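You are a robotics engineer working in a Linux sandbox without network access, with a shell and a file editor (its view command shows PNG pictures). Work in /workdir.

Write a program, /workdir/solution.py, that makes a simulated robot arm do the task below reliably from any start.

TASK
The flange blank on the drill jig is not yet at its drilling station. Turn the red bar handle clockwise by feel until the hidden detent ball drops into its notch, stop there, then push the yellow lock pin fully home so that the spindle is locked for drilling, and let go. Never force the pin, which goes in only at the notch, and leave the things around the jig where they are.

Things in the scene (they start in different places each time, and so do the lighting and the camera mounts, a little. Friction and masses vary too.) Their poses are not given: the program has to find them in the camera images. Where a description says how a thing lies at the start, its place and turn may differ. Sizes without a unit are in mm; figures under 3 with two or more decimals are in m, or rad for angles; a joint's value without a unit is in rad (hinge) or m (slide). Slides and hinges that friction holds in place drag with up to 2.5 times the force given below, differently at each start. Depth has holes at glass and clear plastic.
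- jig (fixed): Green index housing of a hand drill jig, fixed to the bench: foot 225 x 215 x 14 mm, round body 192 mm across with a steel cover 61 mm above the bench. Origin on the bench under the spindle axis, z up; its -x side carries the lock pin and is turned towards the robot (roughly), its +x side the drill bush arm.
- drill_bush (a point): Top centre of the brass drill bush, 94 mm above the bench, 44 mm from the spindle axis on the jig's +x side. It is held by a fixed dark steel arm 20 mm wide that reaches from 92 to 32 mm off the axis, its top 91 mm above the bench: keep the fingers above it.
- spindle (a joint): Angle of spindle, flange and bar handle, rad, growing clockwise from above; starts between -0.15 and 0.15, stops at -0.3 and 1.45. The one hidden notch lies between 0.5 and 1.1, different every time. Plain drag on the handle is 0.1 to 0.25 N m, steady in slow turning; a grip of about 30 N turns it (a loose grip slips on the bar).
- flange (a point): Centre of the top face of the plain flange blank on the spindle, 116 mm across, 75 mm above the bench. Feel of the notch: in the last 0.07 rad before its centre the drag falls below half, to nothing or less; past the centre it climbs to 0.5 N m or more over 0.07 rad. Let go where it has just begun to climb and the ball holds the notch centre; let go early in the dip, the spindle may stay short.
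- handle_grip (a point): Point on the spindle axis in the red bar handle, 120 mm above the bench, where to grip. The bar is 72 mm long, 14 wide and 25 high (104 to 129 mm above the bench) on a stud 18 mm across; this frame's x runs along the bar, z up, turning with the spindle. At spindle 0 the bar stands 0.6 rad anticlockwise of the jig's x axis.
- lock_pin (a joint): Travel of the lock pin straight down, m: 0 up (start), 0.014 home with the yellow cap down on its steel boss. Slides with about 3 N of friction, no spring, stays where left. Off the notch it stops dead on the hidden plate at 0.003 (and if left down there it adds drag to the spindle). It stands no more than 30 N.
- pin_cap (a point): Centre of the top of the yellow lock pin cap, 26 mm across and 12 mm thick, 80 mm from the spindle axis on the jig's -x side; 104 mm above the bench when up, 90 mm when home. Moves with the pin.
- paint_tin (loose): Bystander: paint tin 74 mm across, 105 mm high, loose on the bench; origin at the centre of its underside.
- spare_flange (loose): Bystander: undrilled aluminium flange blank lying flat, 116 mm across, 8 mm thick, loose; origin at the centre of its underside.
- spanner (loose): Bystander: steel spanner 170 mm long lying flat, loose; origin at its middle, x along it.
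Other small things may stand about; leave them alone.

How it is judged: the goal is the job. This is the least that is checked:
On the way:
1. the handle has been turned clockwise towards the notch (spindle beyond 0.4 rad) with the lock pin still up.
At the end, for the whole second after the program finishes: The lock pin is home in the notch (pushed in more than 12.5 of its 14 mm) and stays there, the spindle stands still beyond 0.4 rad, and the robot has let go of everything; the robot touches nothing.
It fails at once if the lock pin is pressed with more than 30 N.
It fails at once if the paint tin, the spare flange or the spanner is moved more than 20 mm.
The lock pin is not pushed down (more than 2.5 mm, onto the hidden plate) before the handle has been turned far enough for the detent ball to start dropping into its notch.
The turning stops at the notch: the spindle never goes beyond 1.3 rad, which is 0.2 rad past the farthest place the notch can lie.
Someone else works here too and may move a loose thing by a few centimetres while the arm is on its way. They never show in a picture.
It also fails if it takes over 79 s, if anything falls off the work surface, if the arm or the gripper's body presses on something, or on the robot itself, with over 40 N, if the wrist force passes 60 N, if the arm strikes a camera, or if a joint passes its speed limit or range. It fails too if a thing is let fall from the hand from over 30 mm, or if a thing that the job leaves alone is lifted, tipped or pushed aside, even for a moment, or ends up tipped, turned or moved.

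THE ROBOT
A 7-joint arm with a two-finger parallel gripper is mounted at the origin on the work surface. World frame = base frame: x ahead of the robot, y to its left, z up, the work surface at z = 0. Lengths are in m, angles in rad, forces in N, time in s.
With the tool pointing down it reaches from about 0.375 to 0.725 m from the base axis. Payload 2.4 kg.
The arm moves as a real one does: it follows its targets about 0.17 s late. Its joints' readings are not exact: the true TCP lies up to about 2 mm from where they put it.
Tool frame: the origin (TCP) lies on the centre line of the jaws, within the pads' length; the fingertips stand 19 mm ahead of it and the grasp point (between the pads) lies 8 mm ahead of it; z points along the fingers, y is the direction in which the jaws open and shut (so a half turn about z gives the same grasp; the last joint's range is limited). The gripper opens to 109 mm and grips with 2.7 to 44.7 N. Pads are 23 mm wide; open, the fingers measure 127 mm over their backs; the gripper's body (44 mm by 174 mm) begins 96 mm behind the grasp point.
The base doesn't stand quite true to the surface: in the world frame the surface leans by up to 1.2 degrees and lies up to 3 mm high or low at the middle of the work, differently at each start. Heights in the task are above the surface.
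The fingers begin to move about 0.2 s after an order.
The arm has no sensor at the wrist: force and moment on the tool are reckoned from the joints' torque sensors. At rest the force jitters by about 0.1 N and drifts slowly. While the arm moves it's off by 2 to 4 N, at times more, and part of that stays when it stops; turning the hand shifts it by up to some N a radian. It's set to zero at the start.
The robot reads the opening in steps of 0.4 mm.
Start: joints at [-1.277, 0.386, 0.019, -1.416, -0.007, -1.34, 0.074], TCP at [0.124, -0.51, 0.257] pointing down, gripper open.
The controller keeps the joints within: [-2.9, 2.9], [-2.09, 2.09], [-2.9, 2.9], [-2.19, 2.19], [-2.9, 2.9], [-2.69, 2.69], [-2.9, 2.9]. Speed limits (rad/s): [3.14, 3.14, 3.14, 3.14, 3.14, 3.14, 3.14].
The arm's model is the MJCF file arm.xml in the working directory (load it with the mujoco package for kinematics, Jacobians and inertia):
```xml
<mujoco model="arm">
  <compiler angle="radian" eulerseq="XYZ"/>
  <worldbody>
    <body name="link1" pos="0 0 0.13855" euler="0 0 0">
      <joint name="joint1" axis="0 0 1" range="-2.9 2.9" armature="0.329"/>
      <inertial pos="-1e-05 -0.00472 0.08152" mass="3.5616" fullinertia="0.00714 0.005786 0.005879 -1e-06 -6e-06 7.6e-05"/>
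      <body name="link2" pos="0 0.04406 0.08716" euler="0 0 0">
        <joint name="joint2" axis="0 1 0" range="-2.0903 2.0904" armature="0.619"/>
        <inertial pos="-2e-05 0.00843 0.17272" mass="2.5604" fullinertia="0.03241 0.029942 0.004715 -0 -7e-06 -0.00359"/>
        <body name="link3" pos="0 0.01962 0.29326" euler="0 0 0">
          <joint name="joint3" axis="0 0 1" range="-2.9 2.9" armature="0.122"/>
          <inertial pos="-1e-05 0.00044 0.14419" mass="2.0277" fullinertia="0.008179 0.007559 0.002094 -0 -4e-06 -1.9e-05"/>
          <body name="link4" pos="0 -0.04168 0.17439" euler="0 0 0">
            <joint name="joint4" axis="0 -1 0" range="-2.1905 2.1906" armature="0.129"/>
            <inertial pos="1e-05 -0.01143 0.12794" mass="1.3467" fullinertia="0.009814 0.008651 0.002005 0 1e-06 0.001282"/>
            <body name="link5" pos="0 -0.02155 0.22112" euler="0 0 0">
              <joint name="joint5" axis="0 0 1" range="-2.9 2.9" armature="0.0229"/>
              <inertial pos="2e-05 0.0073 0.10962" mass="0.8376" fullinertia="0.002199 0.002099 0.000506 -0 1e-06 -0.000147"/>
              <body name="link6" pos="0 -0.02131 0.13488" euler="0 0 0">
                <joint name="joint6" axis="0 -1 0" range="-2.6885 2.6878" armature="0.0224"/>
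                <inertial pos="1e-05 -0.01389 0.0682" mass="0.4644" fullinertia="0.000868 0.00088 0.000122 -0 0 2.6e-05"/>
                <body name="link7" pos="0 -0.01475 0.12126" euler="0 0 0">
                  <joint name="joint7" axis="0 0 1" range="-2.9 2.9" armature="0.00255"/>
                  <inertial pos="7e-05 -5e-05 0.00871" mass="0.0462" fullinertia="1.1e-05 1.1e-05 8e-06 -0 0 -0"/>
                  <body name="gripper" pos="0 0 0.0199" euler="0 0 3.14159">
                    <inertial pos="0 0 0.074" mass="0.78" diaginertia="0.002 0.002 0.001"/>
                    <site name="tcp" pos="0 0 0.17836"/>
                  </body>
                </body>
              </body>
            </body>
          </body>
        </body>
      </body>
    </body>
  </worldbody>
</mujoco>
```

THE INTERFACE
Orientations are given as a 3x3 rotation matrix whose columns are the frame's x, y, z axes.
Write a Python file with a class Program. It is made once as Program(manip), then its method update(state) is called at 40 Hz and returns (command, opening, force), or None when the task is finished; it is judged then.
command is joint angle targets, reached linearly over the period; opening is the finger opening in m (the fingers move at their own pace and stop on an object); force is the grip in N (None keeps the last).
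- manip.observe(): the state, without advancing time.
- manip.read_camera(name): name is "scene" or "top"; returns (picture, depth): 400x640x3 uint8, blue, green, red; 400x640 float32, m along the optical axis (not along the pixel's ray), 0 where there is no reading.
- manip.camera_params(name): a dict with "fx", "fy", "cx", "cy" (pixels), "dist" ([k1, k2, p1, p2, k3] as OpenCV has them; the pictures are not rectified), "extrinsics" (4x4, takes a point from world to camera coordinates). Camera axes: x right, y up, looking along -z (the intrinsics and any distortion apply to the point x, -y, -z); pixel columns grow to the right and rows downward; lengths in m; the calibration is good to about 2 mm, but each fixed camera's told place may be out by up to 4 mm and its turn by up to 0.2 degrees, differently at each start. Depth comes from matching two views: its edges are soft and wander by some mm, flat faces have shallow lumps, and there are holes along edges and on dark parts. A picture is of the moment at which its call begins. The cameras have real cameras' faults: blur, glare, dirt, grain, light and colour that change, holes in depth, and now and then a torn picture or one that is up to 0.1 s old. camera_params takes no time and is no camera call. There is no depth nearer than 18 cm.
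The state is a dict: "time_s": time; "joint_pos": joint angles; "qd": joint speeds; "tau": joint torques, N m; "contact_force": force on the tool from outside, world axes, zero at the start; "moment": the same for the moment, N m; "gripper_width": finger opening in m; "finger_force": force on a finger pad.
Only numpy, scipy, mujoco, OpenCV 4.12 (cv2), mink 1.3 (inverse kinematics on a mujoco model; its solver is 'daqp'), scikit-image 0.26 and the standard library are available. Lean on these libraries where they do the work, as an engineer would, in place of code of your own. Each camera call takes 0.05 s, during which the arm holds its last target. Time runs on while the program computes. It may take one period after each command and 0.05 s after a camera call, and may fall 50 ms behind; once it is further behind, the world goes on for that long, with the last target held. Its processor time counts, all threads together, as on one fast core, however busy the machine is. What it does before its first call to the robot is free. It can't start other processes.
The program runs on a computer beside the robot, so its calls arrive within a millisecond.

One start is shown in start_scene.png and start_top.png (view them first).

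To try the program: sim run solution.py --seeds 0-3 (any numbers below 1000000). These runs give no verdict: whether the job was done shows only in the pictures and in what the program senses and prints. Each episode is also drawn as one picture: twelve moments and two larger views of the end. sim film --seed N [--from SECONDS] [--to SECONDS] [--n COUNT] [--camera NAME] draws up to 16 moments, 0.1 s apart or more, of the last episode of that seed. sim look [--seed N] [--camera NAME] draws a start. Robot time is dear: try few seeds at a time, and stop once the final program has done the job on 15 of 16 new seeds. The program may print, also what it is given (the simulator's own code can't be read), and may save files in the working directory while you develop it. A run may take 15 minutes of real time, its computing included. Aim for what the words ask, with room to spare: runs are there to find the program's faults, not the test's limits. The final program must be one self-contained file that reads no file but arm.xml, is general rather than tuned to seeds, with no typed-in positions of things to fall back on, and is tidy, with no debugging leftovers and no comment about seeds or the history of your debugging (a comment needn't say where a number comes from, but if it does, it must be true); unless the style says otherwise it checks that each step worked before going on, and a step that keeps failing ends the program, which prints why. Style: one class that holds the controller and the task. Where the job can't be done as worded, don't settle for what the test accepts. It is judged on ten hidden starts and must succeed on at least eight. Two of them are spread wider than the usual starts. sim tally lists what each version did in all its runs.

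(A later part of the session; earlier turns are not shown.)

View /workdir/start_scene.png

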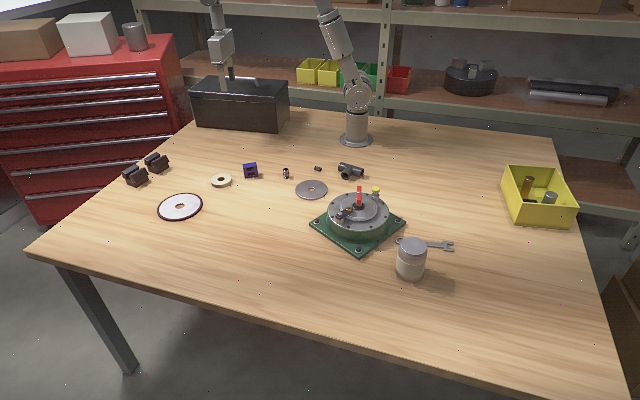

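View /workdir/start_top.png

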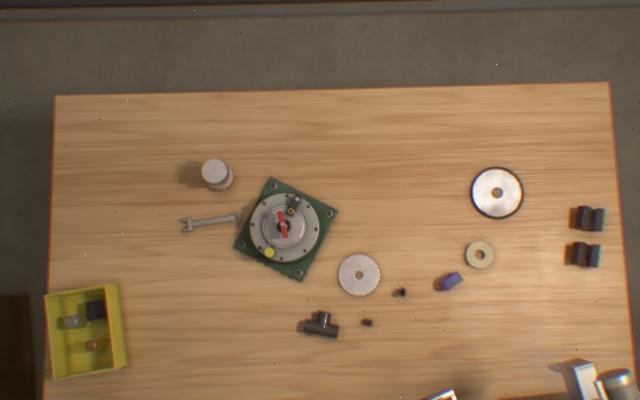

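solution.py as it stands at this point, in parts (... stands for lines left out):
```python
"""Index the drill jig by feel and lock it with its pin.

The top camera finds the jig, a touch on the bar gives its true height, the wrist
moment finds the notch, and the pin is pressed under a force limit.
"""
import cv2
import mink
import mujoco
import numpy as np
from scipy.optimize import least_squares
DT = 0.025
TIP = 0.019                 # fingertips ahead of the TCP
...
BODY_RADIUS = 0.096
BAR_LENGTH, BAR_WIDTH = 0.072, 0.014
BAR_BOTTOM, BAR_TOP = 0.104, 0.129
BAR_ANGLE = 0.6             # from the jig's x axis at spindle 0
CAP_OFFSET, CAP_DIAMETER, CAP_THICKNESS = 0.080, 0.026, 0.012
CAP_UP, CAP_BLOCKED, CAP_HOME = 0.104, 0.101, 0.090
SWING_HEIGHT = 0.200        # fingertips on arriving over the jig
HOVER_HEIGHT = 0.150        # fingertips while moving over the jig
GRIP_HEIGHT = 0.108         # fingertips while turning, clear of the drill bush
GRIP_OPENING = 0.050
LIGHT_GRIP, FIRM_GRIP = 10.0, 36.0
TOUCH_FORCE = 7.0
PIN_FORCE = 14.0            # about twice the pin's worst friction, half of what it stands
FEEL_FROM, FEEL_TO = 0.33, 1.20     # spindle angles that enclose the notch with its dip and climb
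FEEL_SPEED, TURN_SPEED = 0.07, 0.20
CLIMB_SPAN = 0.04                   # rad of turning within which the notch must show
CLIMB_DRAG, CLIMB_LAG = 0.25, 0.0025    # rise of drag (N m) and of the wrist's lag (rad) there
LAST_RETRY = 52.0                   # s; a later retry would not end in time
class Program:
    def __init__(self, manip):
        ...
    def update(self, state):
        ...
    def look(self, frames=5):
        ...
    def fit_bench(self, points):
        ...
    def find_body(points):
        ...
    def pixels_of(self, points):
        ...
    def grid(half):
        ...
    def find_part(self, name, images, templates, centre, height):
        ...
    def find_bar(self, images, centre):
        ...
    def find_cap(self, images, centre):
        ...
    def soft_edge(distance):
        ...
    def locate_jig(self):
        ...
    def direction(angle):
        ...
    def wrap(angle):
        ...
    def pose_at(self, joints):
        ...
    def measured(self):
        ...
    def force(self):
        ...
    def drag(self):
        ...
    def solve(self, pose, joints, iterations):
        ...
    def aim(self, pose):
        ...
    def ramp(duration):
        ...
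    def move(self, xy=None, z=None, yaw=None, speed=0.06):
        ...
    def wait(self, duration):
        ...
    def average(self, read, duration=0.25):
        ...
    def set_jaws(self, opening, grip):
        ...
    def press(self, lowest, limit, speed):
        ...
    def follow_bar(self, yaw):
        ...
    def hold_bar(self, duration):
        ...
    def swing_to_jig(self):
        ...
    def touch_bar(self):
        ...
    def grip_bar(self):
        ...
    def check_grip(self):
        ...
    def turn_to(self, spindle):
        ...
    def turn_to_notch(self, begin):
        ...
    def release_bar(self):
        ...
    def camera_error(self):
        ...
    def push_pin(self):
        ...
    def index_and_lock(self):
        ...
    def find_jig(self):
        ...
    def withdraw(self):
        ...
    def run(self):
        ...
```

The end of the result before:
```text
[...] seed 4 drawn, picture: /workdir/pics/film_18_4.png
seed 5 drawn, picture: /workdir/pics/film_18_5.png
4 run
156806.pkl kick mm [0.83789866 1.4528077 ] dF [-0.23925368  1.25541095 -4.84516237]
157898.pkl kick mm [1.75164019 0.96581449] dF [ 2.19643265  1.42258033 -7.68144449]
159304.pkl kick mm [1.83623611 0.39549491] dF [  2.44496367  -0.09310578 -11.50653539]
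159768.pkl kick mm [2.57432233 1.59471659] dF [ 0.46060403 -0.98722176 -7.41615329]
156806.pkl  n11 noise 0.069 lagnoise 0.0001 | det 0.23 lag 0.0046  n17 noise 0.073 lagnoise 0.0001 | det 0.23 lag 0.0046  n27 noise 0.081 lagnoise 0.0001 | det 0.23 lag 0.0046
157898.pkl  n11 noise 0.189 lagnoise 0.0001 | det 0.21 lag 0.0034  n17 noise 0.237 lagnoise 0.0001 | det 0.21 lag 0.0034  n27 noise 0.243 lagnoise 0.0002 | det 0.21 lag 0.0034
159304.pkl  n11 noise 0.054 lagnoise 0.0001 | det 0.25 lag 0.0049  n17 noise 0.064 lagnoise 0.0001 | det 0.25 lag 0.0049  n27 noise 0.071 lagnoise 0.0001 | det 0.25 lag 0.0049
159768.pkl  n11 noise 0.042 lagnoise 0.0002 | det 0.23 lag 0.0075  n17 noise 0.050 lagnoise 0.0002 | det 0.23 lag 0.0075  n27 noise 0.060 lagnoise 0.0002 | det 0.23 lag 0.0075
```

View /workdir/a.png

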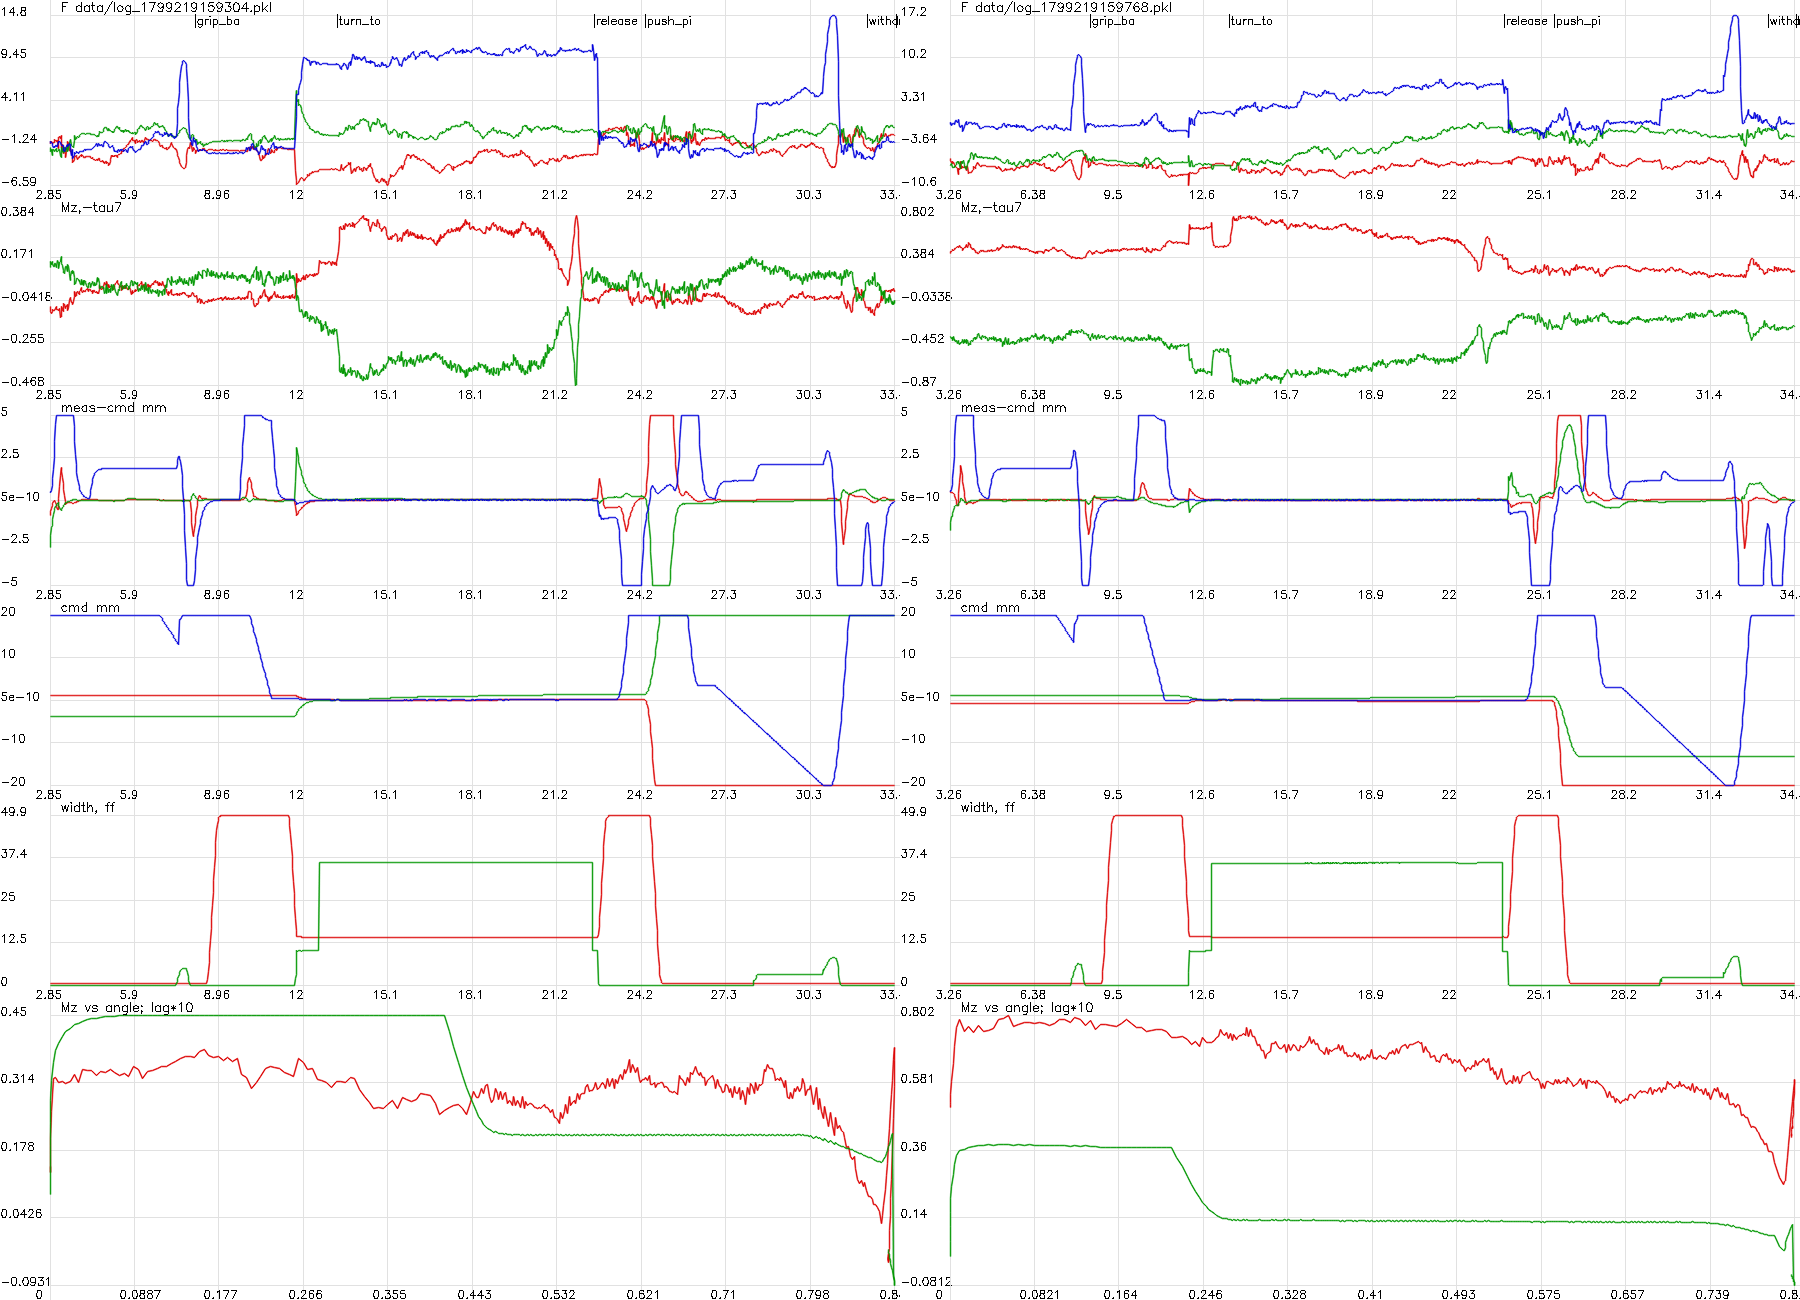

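```bash
cd /workdir; sed -i 's/^The top camera finds the jig, a touch on the bar gives its true height, the wrist$/The top camera finds the jig, a touch on the bar gives its true height, the drag on/; s/^moment finds the notch, and/the wrist shows the notch, and/' solution.py; cat solution.py; sim run solution.py --seeds 100-107
```

```text
"""Index the drill jig by feel and lock it with its pin.

The top camera finds the jig, a touch on the bar gives its true height, the drag on
the wrist shows the notch, and the pin is pressed under a force limit.
"""
import cv2
import mink
import mujoco
import numpy as np
from scipy.optimize import least_squares

DT = 0.025
TIP = 0.019                 # fingertips ahead of the TCP

# The jig, m and rad; heights are above the bench.
BODY_RADIUS = 0.096
BAR_LENGTH, BAR_WIDTH = 0.072, 0.014
BAR_BOTTOM, BAR_TOP = 0.104, 0.129
BAR_ANGLE = 0.6             # from the jig's x axis at spindle 0
CAP_OFFSET, CAP_DIAMETER, CAP_THICKNESS = 0.080, 0.026, 0.012
CAP_UP, CAP_BLOCKED, CAP_HOME = 0.104, 0.101, 0.090

SWING_HEIGHT = 0.200        # fingertips on arriving over the jig
HOVER_HEIGHT = 0.150        # fingertips while moving over the jig
GRIP_HEIGHT = 0.108         # fingertips while turning, clear of the drill bush
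GRIP_OPENING = 0.050
LIGHT_GRIP, FIRM_GRIP = 10.0, 36.0
TOUCH_FORCE = 7.0
PIN_FORCE = 14.0            # about twice the pin's worst friction, half of what it stands

FEEL_FROM, FEEL_TO = 0.33, 1.20     # spindle angles that enclose the notch with its dip and climb
FEEL_SPEED, TURN_SPEED = 0.07, 0.20
CLIMB_SPAN = 0.04                   # rad of turning within which the notch must show
CLIMB_DRAG, CLIMB_LAG = 0.25, 0.0025    # rise of drag (N m) and of the wrist's lag (rad) there
LAST_RETRY = 52.0                   # s; a later retry would not end in time


class Program:
    def __init__(self, manip):
        self.manip = manip
        self.model = mujoco.MjModel.from_xml_path("arm.xml")
        self.target = mink.Configuration(self.model)
        self.actual = mink.Configuration(self.model)
        self.tool_task = mink.FrameTask("tcp", "site", position_cost=1.0, orientation_cost=0.5)
        self.elbow_task = mink.PostureTask(self.model, cost=[0, 0, 0.02, 0, 0, 0, 0])
        self.elbow_task.set_target(np.zeros(7))
        self.limits = [mink.ConfigurationLimit(self.model)]
        self.state = None
        self.command = None
        self.opening, self.grip = 0.109, LIGHT_GRIP
        self.camera = self.intrinsics = None
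        self.bench_origin = self.bench_axes = None
        self.axis = self.pin = None     # (x, y) as seen, in the bench frame
        self.jig_yaw = self.spindle = None
        self.zero_yaw = None        # the hand's yaw along the bar is zero_yaw - spindle
        self.pose = None            # commanded pose, once over the jig
        self.grip_poses = []        # measured poses with the bar between the pads
        self.steps = self.run()

    def update(self, state):
        self.state = state
        if self.command is None:
            self.command = np.array(state["joint_pos"])
        try:
            next(self.steps)
        except StopIteration:
            return None
        return self.command.copy(), self.opening, self.grip

    # ---------------------------------------------------------------- vision

    def look(self, frames=5):
        """Median picture and world point cloud of the top camera (NaN at holes)."""
        self.camera = cam = self.manip.camera_params("top")
        self.intrinsics = np.array([[cam["fx"], 0, cam["cx"]], [0, cam["fy"], cam["cy"]], [0, 0, 1]])
        pictures, depths = zip(*(self.manip.read_camera("top") for _ in range(frames)))
        picture = np.median(pictures, axis=0).astype(np.float32)
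        depth = np.ma.median(np.ma.masked_equal(depths, 0), axis=0).filled(np.nan)
        pixels = np.indices(depth.shape, dtype=float)[::-1].reshape(2, -1).T
        rays = cv2.undistortPoints(pixels[:, None].copy(), self.intrinsics, np.array(cam["dist"]))
        rays = np.c_[rays[:, 0, 0], -rays[:, 0, 1], -np.ones(len(pixels))].reshape(*depth.shape, 3)
        pose = np.linalg.inv(cam["extrinsics"])
        return picture, (rays * depth[..., None]) @ pose[:3, :3].T + pose[:3, 3]

    def fit_bench(self, points):
        """Set the bench frame: z along the surface's normal, origin on the surface."""
        flat = points[np.abs(points[:, 2]) < 0.03][::5]
        if len(flat) < 1000:
            raise RuntimeError("the bench does not show in the depth picture")
        design = np.c_[flat[:, :2], np.ones(len(flat))]
        a, b, c = least_squares(lambda w: design @ w - flat[:, 2], np.zeros(3), lambda w: design,
                                loss="cauchy", f_scale=0.004).x
        normal = np.array([-a, -b, 1.0]) / np.linalg.norm([a, b, 1.0])
        x_axis = np.array([1.0, 0.0, a]) / np.hypot(1.0, a)
        self.bench_axes = np.column_stack([x_axis, np.cross(normal, x_axis), normal])
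        self.bench_origin = np.array([0.0, 0.0, c])

    @staticmethod
    def find_body(points):
        """Rough centre of the round housing: a raised disc with a low ring around it."""
        cell, half = 0.004, 0.9
        raised = points[(points[:, 2] > 0.04) & (points[:, 2] < 0.14)]
        bins = np.arange(-half, half + cell, cell)
        grid = np.histogram2d(raised[:, 0], raised[:, 1], [bins, bins])[0] > 0
        radius = cell * np.hypot(*np.mgrid[-30:31, -30:31])
        disc, ring = radius < BODY_RADIUS, (radius >= BODY_RADIUS) & (radius < 0.12)
        score = cv2.filter2D(grid.astype(np.float32), -1, disc / disc.sum() - ring / ring.sum())
        best = np.unravel_index(score.argmax(), score.shape)
        if score[best] < 0.55:
            raise RuntimeError("no round jig housing in view")
        return bins[list(best)] + cell / 2

    def pixels_of(self, points):
        """Where points of the bench frame show in the top camera."""
        world = points.reshape(-1, 3) @ self.bench_axes.T + self.bench_origin
        extrinsics = np.asarray(self.camera["extrinsics"])
        local = (world @ extrinsics[:3, :3].T + extrinsics[:3, 3]) * [1, -1, -1]
        pixels = cv2.projectPoints(local, np.zeros(3), np.zeros(3), self.intrinsics,
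                                   np.array(self.camera["dist"]))[0]
        return pixels.reshape(*points.shape[:-1], 2).astype(np.float32)

    @staticmethod
    def grid(half):
        """Square grid of (x, y) offsets, 1 mm apart."""
        n = round(half / 0.001)
        return 0.001 * np.moveaxis(np.mgrid[-n:n + 1, -n:n + 1], 0, -1)

    def find_part(self, name, images, templates, centre, height):
        """Place and index of the best template within 20 mm of `centre`, on the plane
        `height` above the bench, from the first image that gives a good match."""
        shifts = self.grid(0.020)
        plane = centre + self.grid(0.020 + 0.001 * (len(templates[0]) // 2))
        pixels = self.pixels_of(np.dstack([plane, np.full(plane.shape[:2], height)]))
        for image in images:
            patch = cv2.remap(image.astype(np.float32), pixels, None, cv2.INTER_LINEAR)
            scores = np.array([cv2.matchTemplate(patch, t.astype(np.float32), cv2.TM_CCOEFF_NORMED)
                               for t in templates])
            index, row, column = np.unravel_index(scores.argmax(), scores.shape)
            if scores.max() > 0.7:
                return centre + shifts[row, column], index
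        raise RuntimeError(f"the {name} does not show on the jig")

    def find_bar(self, images, centre):
        angles = np.arange(0, np.pi, 0.02)
        offsets = self.grid(0.045)
        templates = [self.soft_edge(np.abs(offsets @ self.direction(a)) - BAR_LENGTH / 2)
                     * self.soft_edge(np.abs(offsets @ self.direction(a + np.pi / 2)) - BAR_WIDTH / 2)
                     for a in angles]
        axis, index = self.find_part("red bar", images, templates, centre, (BAR_BOTTOM + BAR_TOP) / 2)
        return axis, angles[index]

    def find_cap(self, images, centre):
        disc = self.soft_edge(np.linalg.norm(self.grid(0.017), axis=-1) - CAP_DIAMETER / 2)
        return self.find_part("yellow cap", images, [disc], centre, CAP_UP - CAP_THICKNESS / 2)[0]

    @staticmethod
    def soft_edge(distance):
        """1 inside an outline and 0 outside, blurred as the camera blurs it."""
        return np.clip(0.5 - distance / 0.006, 0, 1)

    def locate_jig(self):
        """Set the spindle axis, the bar's direction and the pin's place in the bench frame."""
        picture, cloud = self.look()
        reach = np.linalg.norm(cloud[..., :2], axis=-1)
        near = (reach > 0.2) & (reach < 0.9) & (cloud[..., 0] > 0.1)
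        self.fit_bench(cloud[near])
        cloud = (cloud - self.bench_origin) @ self.bench_axes
        body = self.find_body(cloud[near])

        # Colour has the sharper outline; height takes over where glare has spoilt it.
        blue, green, red = np.moveaxis(picture, -1, 0)
        redness = red - green - np.maximum(green - blue, 0)
        yellowness = np.minimum(red, green) - blue
        heights = np.nan_to_num(cloud[..., 2])
        axis, bar = self.find_bar([redness, np.maximum(heights, 0.085)], body)
        if self.direction(bar - BAR_ANGLE) @ axis < 0:
            bar += np.pi
        expected = axis - CAP_OFFSET * self.direction(bar - BAR_ANGLE)
        pin = self.find_cap([yellowness * (heights > 0.04), np.maximum(heights, 0.06)], expected)
        jig = np.arctan2(*(axis - pin)[::-1])
        spindle = self.wrap(jig + BAR_ANGLE - bar)
        if abs(np.linalg.norm(axis - pin) - CAP_OFFSET) > 0.007 or abs(spindle) > 0.28:
            raise RuntimeError("the bar and the cap as seen do not fit the jig")
        self.axis, self.pin, self.jig_yaw, self.spindle = axis, pin, jig, spindle

    @staticmethod
    def direction(angle):
        return np.array([np.cos(angle), np.sin(angle)])

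    @staticmethod
    def wrap(angle):
        return (angle + np.pi) % (2 * np.pi) - np.pi

    # ---------------------------------------------------------------- motion
    # A pose is (x, y, z, yaw): the fingertips in the bench frame, the tool normal to the bench.

    def pose_at(self, joints):
        self.actual.update(joints)
        frame = self.actual.get_transform_frame_to_world("tcp", "site").as_matrix()
        tips = (frame[:3, 3] + TIP * frame[:3, 2] - self.bench_origin) @ self.bench_axes
        x_axis = frame[:3, 0] @ self.bench_axes
        return np.append(tips, np.arctan2(x_axis[1], x_axis[0]))

    def measured(self):
        pose = self.pose_at(self.state["joint_pos"])
        pose[3] = self.pose[3] + self.wrap(pose[3] - self.pose[3])
        return pose

    def force(self):
        return self.state["contact_force"] @ self.bench_axes

    def drag(self):
        """Moment that resists clockwise turning."""
        return self.state["moment"] @ self.bench_axes[:, 2]

    def solve(self, pose, joints, iterations):
        c, s = self.direction(pose[3])
        rotation = self.bench_axes @ [[c, s, 0], [s, -c, 0], [0, 0, -1]]
        position = self.bench_origin + self.bench_axes @ (pose[:3] + [0, 0, TIP])
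        self.tool_task.set_target(mink.SE3.from_rotation_and_translation(mink.SO3.from_matrix(rotation), position))
        self.target.update(joints)
        for _ in range(iterations):
            velocity = mink.solve_ik(self.target, [self.tool_task, self.elbow_task], DT, "daqp",
                                     damping=1e-2 if iterations > 2 else 1e-6, limits=self.limits)
            self.target.integrate_inplace(velocity, DT)
        if np.linalg.norm(self.tool_task.compute_error(self.target)) > 0.003:
            raise RuntimeError("the jig is out of reach")
        return self.target.q

    def aim(self, pose):
        pose = np.array(pose)
        self.command = self.solve(pose, self.command, 2)
        self.pose = pose

    @staticmethod
    def ramp(duration):
        """Minimum-jerk fractions from 0 to 1, one for each period."""
        t = np.linspace(0, 1, int(duration / DT) + 2)[1:]
        return t ** 3 * (10 - 15 * t + 6 * t * t)

    def move(self, xy=None, z=None, yaw=None, speed=0.06):
        start, goal = self.pose.copy(), self.pose.copy()
        for part, value in ((slice(2), xy), (2, z), (3, yaw)):
            if value is not None:
                goal[part] = value
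        duration = 0.3 + max(np.linalg.norm((goal - start)[:3]) / speed, abs(goal[3] - start[3]) / 0.8)
        for fraction in self.ramp(duration):
            self.aim(start + fraction * (goal - start))
            yield

    def wait(self, duration):
        for _ in range(round(duration / DT)):
            yield

    def average(self, read, duration=0.25):
        samples = []
        for _ in self.wait(duration):
            samples.append(read())
            yield
        return np.mean(samples, axis=0)

    def set_jaws(self, opening, grip):
        """Order the fingers and wait until they have stopped."""
        self.opening, self.grip = opening, grip
        yield from self.wait(0.4)
        for _ in range(20):
            before = self.state["gripper_width"]
            yield from self.wait(0.15)
            if abs(self.state["gripper_width"] - before) < 0.0005:
                return

    def press(self, lowest, limit, speed):
        """Go down until the tool feels `limit` N and return the fingertips' height there,
        or None if they reach `lowest` without."""
        yield from self.wait(0.3)
        zero = (yield from self.average(self.force))[2]
        for _ in self.wait((self.pose[2] - lowest) / speed + 0.4):
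            if self.force()[2] - zero > limit:
                return self.measured()[2]
            self.aim([*self.pose[:2], max(self.pose[2] - speed * DT, lowest), self.pose[3]])
            yield
        return None

    def follow_bar(self, yaw):
        """Aim at `yaw` and let the gripped bar lead the hand's position, so the two do not fight."""
        position = self.pose[:3] + 4.0 * DT * (self.measured()[:3] - self.pose[:3])
        if np.linalg.norm(position[:2] - self.axis) > 0.02 or abs(position[2] - GRIP_HEIGHT) > 0.006:
            raise RuntimeError("the hand has slid on the bar")
        self.aim([*position, yaw])

    def hold_bar(self, duration):
        for _ in self.wait(duration):
            self.follow_bar(self.pose[3])
            yield

    # ------------------------------------------------------------------ task

    def swing_to_jig(self):
        """Swing over the bar, with the grasp that keeps the last joint nearest to mid range."""
        start = self.command.copy()
        guess = start.copy()
        guess[0] = np.arctan2(self.axis[1], self.axis[0])
        neutral = self.pose_at(guess)[3]
        self.zero_yaw = self.jig_yaw + BAR_ANGLE
        self.zero_yaw += np.pi * round((neutral - self.zero_yaw + FEEL_TO / 2) / np.pi)
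        pose = np.array([*self.axis, SWING_HEIGHT, self.zero_yaw - self.spindle])
        goal = self.solve(pose, guess, 60)
        self.opening = 0.0
        for fraction in self.ramp(1.0 + np.abs(goal - start).max() / 0.8):
            self.command = start + fraction * (goal - start)
            yield
        self.pose = pose

    def touch_bar(self):
        """Feel the top of the bar and shift the bench frame to the true height."""
        yield from self.move(z=BAR_TOP + 0.024, speed=0.08)
        top = yield from self.press(BAR_TOP - 0.020, TOUCH_FORCE, 0.010)
        if top is None:
            raise RuntimeError("the bar was not felt where it was seen")
        self.bench_origin = self.bench_origin + (top - BAR_TOP) * self.bench_axes[:, 2]
        self.pose[2] -= top - BAR_TOP
        yield from self.move(z=BAR_TOP + 0.008)

    def grip_bar(self):
        yield from self.move(xy=self.axis, yaw=self.zero_yaw - self.spindle, speed=0.10)
        yield from self.set_jaws(GRIP_OPENING, LIGHT_GRIP)
        if (yield from self.press(GRIP_HEIGHT, 1.5 * TOUCH_FORCE, 0.025)) is not None:
            raise RuntimeError("the open fingers met something beside the bar")
        self.opening = 0.0
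        yield from self.hold_bar(1.3)
        self.grip = FIRM_GRIP
        yield from self.hold_bar(0.6)
        self.check_grip()

    def check_grip(self):
        if abs(self.state["gripper_width"] - BAR_WIDTH) > 0.003:
            raise RuntimeError("the bar is not flat between the pads")
        self.grip_poses.append(self.measured())

    def turn_to(self, spindle):
        start, goal = self.pose[3], self.zero_yaw - spindle
        for yaw in np.linspace(start, goal, int(abs(goal - start) / (TURN_SPEED * DT)) + 2)[1:]:
            self.follow_bar(yaw)
            yield

    def turn_to_notch(self, begin):
        """Turn clockwise from spindle angle `begin` until the drag climbs out of its dip,
        and ease back to the foot of the climb. Return whether the notch was felt.

        The moment reading drifts by more than the plain drag, so only a quick rise counts,
        and only if it also holds the wrist back from its target.
        """
        yield from self.turn_to(begin)
        samples = []
        span = round(CLIMB_SPAN / (FEEL_SPEED * DT))
        lead_in = round(0.04 / (FEEL_SPEED * DT))   # while the grip takes up the drag
        for step in range(round((FEEL_TO - begin) / (FEEL_SPEED * DT))):
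            self.follow_bar(self.pose[3] - FEEL_SPEED * DT)
            yield
            if step < lead_in:
                continue
            yaw = self.measured()[3]
            samples.append((self.zero_yaw - yaw, self.drag(), yaw - self.pose[3]))
            if len(samples) < 3:
                continue
            angles, drags, lags = (np.convolve(column, np.ones(3) / 3, "valid")
                                   for column in np.transpose(samples[-span:]))
            if drags[-1] - drags.min() > CLIMB_DRAG and lags[-1] - lags.min() > CLIMB_LAG:
                self.spindle = angles[drags < drags.min() + CLIMB_DRAG / 3][-1]
                self.follow_bar(self.zero_yaw - self.spindle)
                yield from self.hold_bar(0.6)
                return True
        self.spindle = FEEL_TO
        return False

    def release_bar(self):
        yield from self.set_jaws(GRIP_OPENING, LIGHT_GRIP)
        if self.state["gripper_width"] < GRIP_OPENING - 0.005:
            raise RuntimeError("the fingers did not open")
        yield from self.move(z=HOVER_HEIGHT)

    def camera_error(self):
        """Shift from the spindle axis as seen to the axis as felt, which lies
        midway between the pads in every gripping pose."""
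        across = np.array([self.direction(pose[3] + np.pi / 2) for pose in self.grip_poses])
        offsets = np.sum(across * (np.array(self.grip_poses)[:, :2] - self.axis), axis=1)
        return np.linalg.solve(across.T @ across + 0.03 * np.eye(2), across.T @ offsets)

    def push_pin(self):
        """Press the cap with closed fingers and lift off.
        Return True if the pin went home, False if it met the hidden plate."""
        self.opening = 0.0
        yield from self.move(xy=self.pin + self.camera_error(), speed=0.10)
        for _ in range(2):
            yield from self.move(z=CAP_UP + 0.007)
            stop = yield from self.press(CAP_HOME - 0.008, PIN_FORCE, 0.006)
            yield from self.move(z=HOVER_HEIGHT)
            if stop is None or stop < CAP_HOME - 0.004:
                raise RuntimeError("the fingers missed the pin's cap")
            print(f"pin stopped {1000 * (CAP_UP - stop):.1f} mm down")
            if stop < CAP_HOME + 0.001:
                return True
            if stop > CAP_BLOCKED - 0.002:
                return False
        raise RuntimeError("the pin has entered its hole but sticks short of home")

    def index_and_lock(self):
        yield from self.grip_bar()
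        begin = FEEL_FROM
        for retries_left in (2, 1, 0):
            if (yield from self.turn_to_notch(begin)):
                print(f"notch felt at {self.spindle:.3f} rad")
                self.check_grip()
                yield from self.release_bar()
                if (yield from self.push_pin()):
                    return
                trouble, begin = "the pin meets the hidden plate", max(self.spindle - 0.25, FEEL_FROM)
            else:
                trouble, begin = "no notch was felt", FEEL_FROM
            if not retries_left or self.state["time_s"] > LAST_RETRY:
                raise RuntimeError(trouble)
            print(f"{trouble}; turning back to try again")
            if self.grip != FIRM_GRIP:
                yield from self.grip_bar()

    def find_jig(self):
        for retries_left in (2, 1, 0):
            try:
                return self.locate_jig()
            except RuntimeError:
                if not retries_left:
                    raise
            yield from self.wait(0.5)

    def withdraw(self):
        """Let go and rise clear of the jig."""
        if self.pose is not None:
            if self.pose[2] < BAR_TOP and self.state["gripper_width"] > BAR_WIDTH / 2:
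                yield from self.set_jaws(GRIP_OPENING, LIGHT_GRIP)
            yield from self.move(z=HOVER_HEIGHT + 0.02)
            yield from self.wait(0.4)

    def run(self):
        try:
            yield from self.find_jig()
            yield from self.swing_to_jig()
            yield from self.touch_bar()
            yield from self.index_and_lock()
            print("done: the spindle is locked at the notch")
        except RuntimeError as reason:
            print(f"giving up: {reason}")
        yield from self.withdraw()
seed 100: ran (34.53 s, 0.28 s of it while the program computed)
  peaks (forces smoothed over 0.04 s; joint_speed as a share of its limit): {'wrist_N': 17.87, 'joint_speed': 0.3}
  printed:
    notch felt at 0.848 rad
    pin stopped 14.5 mm down
    done: the spindle is locked at the notch
seed 101: ran (32.75 s, 0.25 s of it while the program computed)
  peaks (forces smoothed over 0.04 s; joint_speed as a share of its limit): {'wrist_N': 18.99, 'joint_speed': 0.3}
  printed:
    notch felt at 0.634 rad
    pin stopped 14.4 mm down
    done: the spindle is locked at the notch
seed 102: ran (34.33 s, 0.25 s of it while the program computed)
  peaks (forces smoothed over 0.04 s; joint_speed as a share of its limit): {'wrist_N': 18.26, 'joint_speed': 0.31}
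  printed:
    notch felt at 0.772 rad
    pin stopped 14.2 mm down
    done: the spindle is locked at the notch
seed 103: ran (29.8 s, 0.25 s of it while the program computed)
  peaks (forces smoothed over 0.04 s; joint_speed as a share of its limit): {'wrist_N': 15.89, 'joint_speed': 0.28}
  printed:
    notch felt at 0.553 rad
    pin stopped 14.1 mm down
    done: the spindle is locked at the notch
seed 104: ran (36.68 s, 0.23 s of it while the program computed)
  peaks (forces smoothed over 0.04 s; joint_speed as a share of its limit): {'wrist_N': 18.84, 'joint_speed': 0.31}
  printed:
    notch felt at 0.957 rad
    pin stopped 14.7 mm down
    done: the spindle is locked at the notch
seed 105: ran (32.96 s, 0.23 s of it while the program computed)
  peaks (forces smoothed over 0.04 s; joint_speed as a share of its limit): {'wrist_N': 18.8, 'joint_speed': 0.31}
  printed:
    notch felt at 0.714 rad
    pin stopped 14.4 mm down
    done: the spindle is locked at the notch
seed 106: ran (30.83 s, 0.23 s of it while the program computed)
  peaks (forces smoothed over 0.04 s; joint_speed as a share of its limit): {'wrist_N': 17.96, 'joint_speed': 0.32}
  printed:
    notch felt at 0.572 rad
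    pin stopped 14.4 mm down
    done: the spindle is locked at the notch
seed 107: ran (37.18 s, 0.25 s of it while the program computed)
  peaks (forces smoothed over 0.04 s; joint_speed as a share of its limit): {'wrist_N': 16.88, 'joint_speed': 0.3}
  printed:
    notch felt at 1.016 rad
    pin stopped 14.4 mm down
    done: the spindle is locked at the notch
seed 100 drawn, picture: /workdir/pics/film_26_100.png
seed 101 drawn, picture: /workdir/pics/film_26_101.png
seed 102 drawn, picture: /workdir/pics/film_26_102.png
seed 103 drawn, picture: /workdir/pics/film_26_103.png
seed 104 drawn, picture: /workdir/pics/film_26_104.png
seed 105 drawn, picture: /workdir/pics/film_26_105.png
seed 106 drawn, picture: /workdir/pics/film_26_106.png
seed 107 drawn, picture: /workdir/pics/film_26_107.png
8 run
```

```bash
cd /workdir; sim run solution.py --seeds 108-115; cat > ik.py <<'E'
import numpy as np, solution as S
for r in (.40,.44,.55,.70,.74):
  bad=0;mg=9
  for az in (-.7,0,.7):
    for dy in (-1,-.5,0,.5,1):
      p=S.Program(None);p.bench_axes=np.eye(3);p.bench_origin=np.zeros(3)
      p.command=np.array([-1.277,.386,.019,-1.416,-.007,-1.34,.074]);p.axis=r*p.direction(az);p.jig_yaw=az+dy;p.spindle=-.15
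      try:
        for g in (p.swing_to_jig(),p.move(z=.108,speed=.3),p.move(yaw=0) if 0 else iter(())): list(g)
        qs=[p.command]
        for kw in (dict(yaw=p.zero_yaw-1.2),dict(z=.15),dict(xy=p.axis-.08*p.direction(p.jig_yaw)),dict(z=.082)):
            list(p.move(speed=.3,**kw));qs.append(p.command)
        mg=min(mg,(p.model.jnt_range[:,1]-np.abs(qs)).min())
      except RuntimeError as e: bad+=1
  print(r,bad,round(mg,3))
E
python ik.py
python - <<'E'
import cv2,glob,numpy as np
ims=[]
for s in range(100,116):
    im=cv2.imread(sorted(glob.glob(f'/workdir/pics/film_*_{s}.png'))[-1])[675:,600:]
    ims.append(cv2.resize(im[100:340,130:450],(480,360),interpolation=cv2.INTER_CUBIC))
cv2.imwrite('/workdir/a.png',np.vstack([np.hstack(ims[i:i+4]) for i in range(0,16,4)]))
E
```

View /workdir/a.png

```text
seed 108: ran (33.2 s, 0.28 s of it while the program computed)
  peaks (forces smoothed over 0.04 s; joint_speed as a share of its limit): {'wrist_N': 16.59, 'joint_speed': 0.3}
  printed:
    notch felt at 0.650 rad
    pin stopped 14.6 mm down
    done: the spindle is locked at the notch
seed 109: ran (37.94 s, 0.27 s of it while the program computed)
  peaks (forces smoothed over 0.04 s; joint_speed as a share of its limit): {'wrist_N': 18.43, 'joint_speed': 0.29}
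  printed:
    notch felt at 1.100 rad
    pin stopped 14.5 mm down
    done: the spindle is locked at the notch
seed 110: ran (37.73 s, 0.28 s of it while the program computed)
  peaks (forces smoothed over 0.04 s; joint_speed as a share of its limit): {'wrist_N': 16.96, 'joint_speed': 0.29}
  printed:
    notch felt at 1.005 rad
    pin stopped 14.5 mm down
    done: the spindle is locked at the notch
seed 111: ran (30.74 s, 0.27 s of it while the program computed)
  peaks (forces smoothed over 0.04 s; joint_speed as a share of its limit): {'wrist_N': 18.36, 'joint_speed': 0.27}
  printed:
    notch felt at 0.533 rad
    pin stopped 14.6 mm down
    done: the spindle is locked at the notch
seed 112: ran (35.76 s, 0.23 s of it while the program computed)
  peaks (forces smoothed over 0.04 s; joint_speed as a share of its limit): {'wrist_N': 16.76, 'joint_speed': 0.31}
  printed:
    notch felt at 0.817 rad
    pin stopped 14.5 mm down
    done: the spindle is locked at the notch
seed 113: ran (33.78 s, 0.23 s of it while the program computed)
  peaks (forces smoothed over 0.04 s; joint_speed as a share of its limit): {'wrist_N': 18.8, 'joint_speed': 0.32}
  printed:
    notch felt at 0.690 rad
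    pin stopped 14.3 mm down
    done: the spindle is locked at the notch
seed 114: ran (35.19 s, 0.24 s of it while the program computed)
  peaks (forces smoothed over 0.04 s; joint_speed as a share of its limit): {'wrist_N': 18.85, 'joint_speed': 0.26}
  printed:
    notch felt at 0.859 rad
    pin stopped 14.6 mm down
    done: the spindle is locked at the notch
seed 115: ran (31.12 s, 0.25 s of it while the program computed)
  peaks (forces smoothed over 0.04 s; joint_speed as a share of its limit): {'wrist_N': 17.98, 'joint_speed': 0.29}
  printed:
    notch felt at 0.660 rad
    pin stopped 14.2 mm down
    done: the spindle is locked at the notch
seed 108 drawn, picture: /workdir/pics/film_34_108.png
seed 109 drawn, picture: /workdir/pics/film_34_109.png
seed 110 drawn, picture: /workdir/pics/film_34_110.png
seed 111 drawn, picture: /workdir/pics/film_34_111.png
seed 112 drawn, picture: /workdir/pics/film_34_112.png
seed 113 drawn, picture: /workdir/pics/film_34_113.png
seed 114 drawn, picture: /workdir/pics/film_34_114.png
seed 115 drawn, picture: /workdir/pics/film_34_115.png
8 run
0.4 0 0.0
0.44 0 0.052
0.55 0 0.353
0.7 0 0.849
0.74 0 1.011
```

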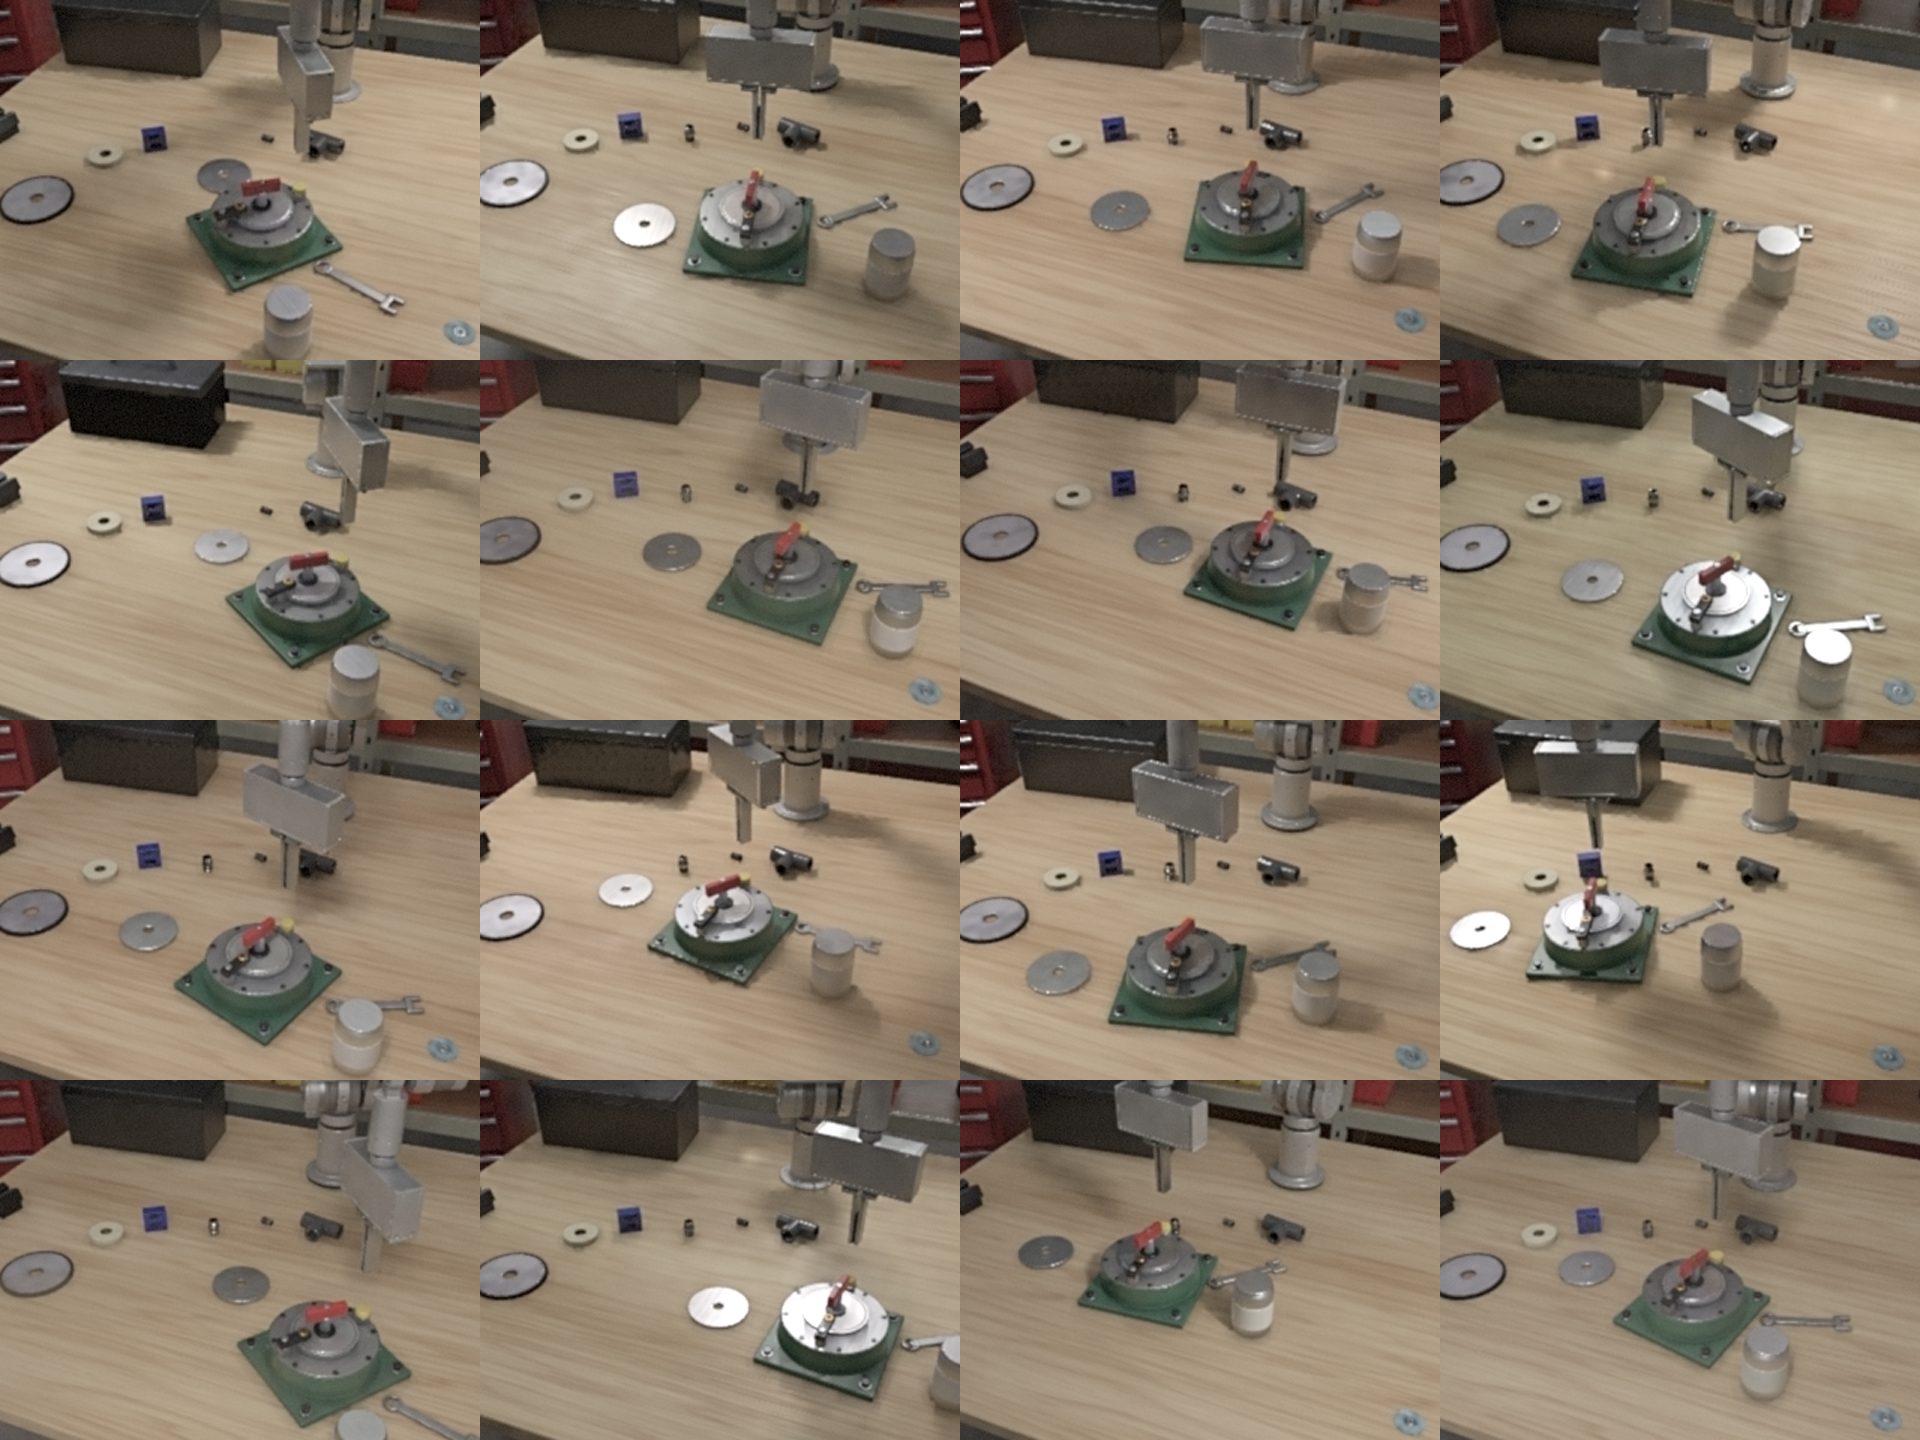

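```bash
cd /workdir; rm -rf cap.py dbg.py fault.py ik.py mg.py mk.py pl.py rel.py tv.py v.py v0.py a.png b.png data __pycache__; ls; sim tally
```

```text
arm.xml
pics
solution.py
start_scene.png
start_top.png
version 1, cap.py: 6 runs, on seeds 0-5; peak wrist force 0 N, highest fall 0 mm, largest shift of a thing to be left alone 0 mm
version 2, dbg.py: 2 runs, on seeds 0-1; peak wrist force 12 N, highest fall 0 mm, largest shift of a thing to be left alone 0 mm
version 3, dbg.py: 2 runs, on seeds 1-2; peak wrist force 1 N, highest fall 0 mm, largest shift of a thing to be left alone 0 mm
version 4, dbg.py: 2 runs, on seeds 1-2; peak wrist force 19 N, highest fall 0 mm, largest shift of a thing to be left alone 0 mm
version 5, dbg.py: 2 runs, on seeds 0,3; peak wrist force 16 N, highest fall 0 mm, largest shift of a thing to be left alone 0 mm
version 6, dbg.py: 4 runs, on seeds 0,3-5; peak wrist force 18 N, highest fall 0 mm, largest shift of a thing to be left alone 0 mm
version 7, solution.py as it stands: 16 runs, on seeds 100-115; peak wrist force 19 N, highest fall 0 mm, largest shift of a thing to be left alone 0 mm
```

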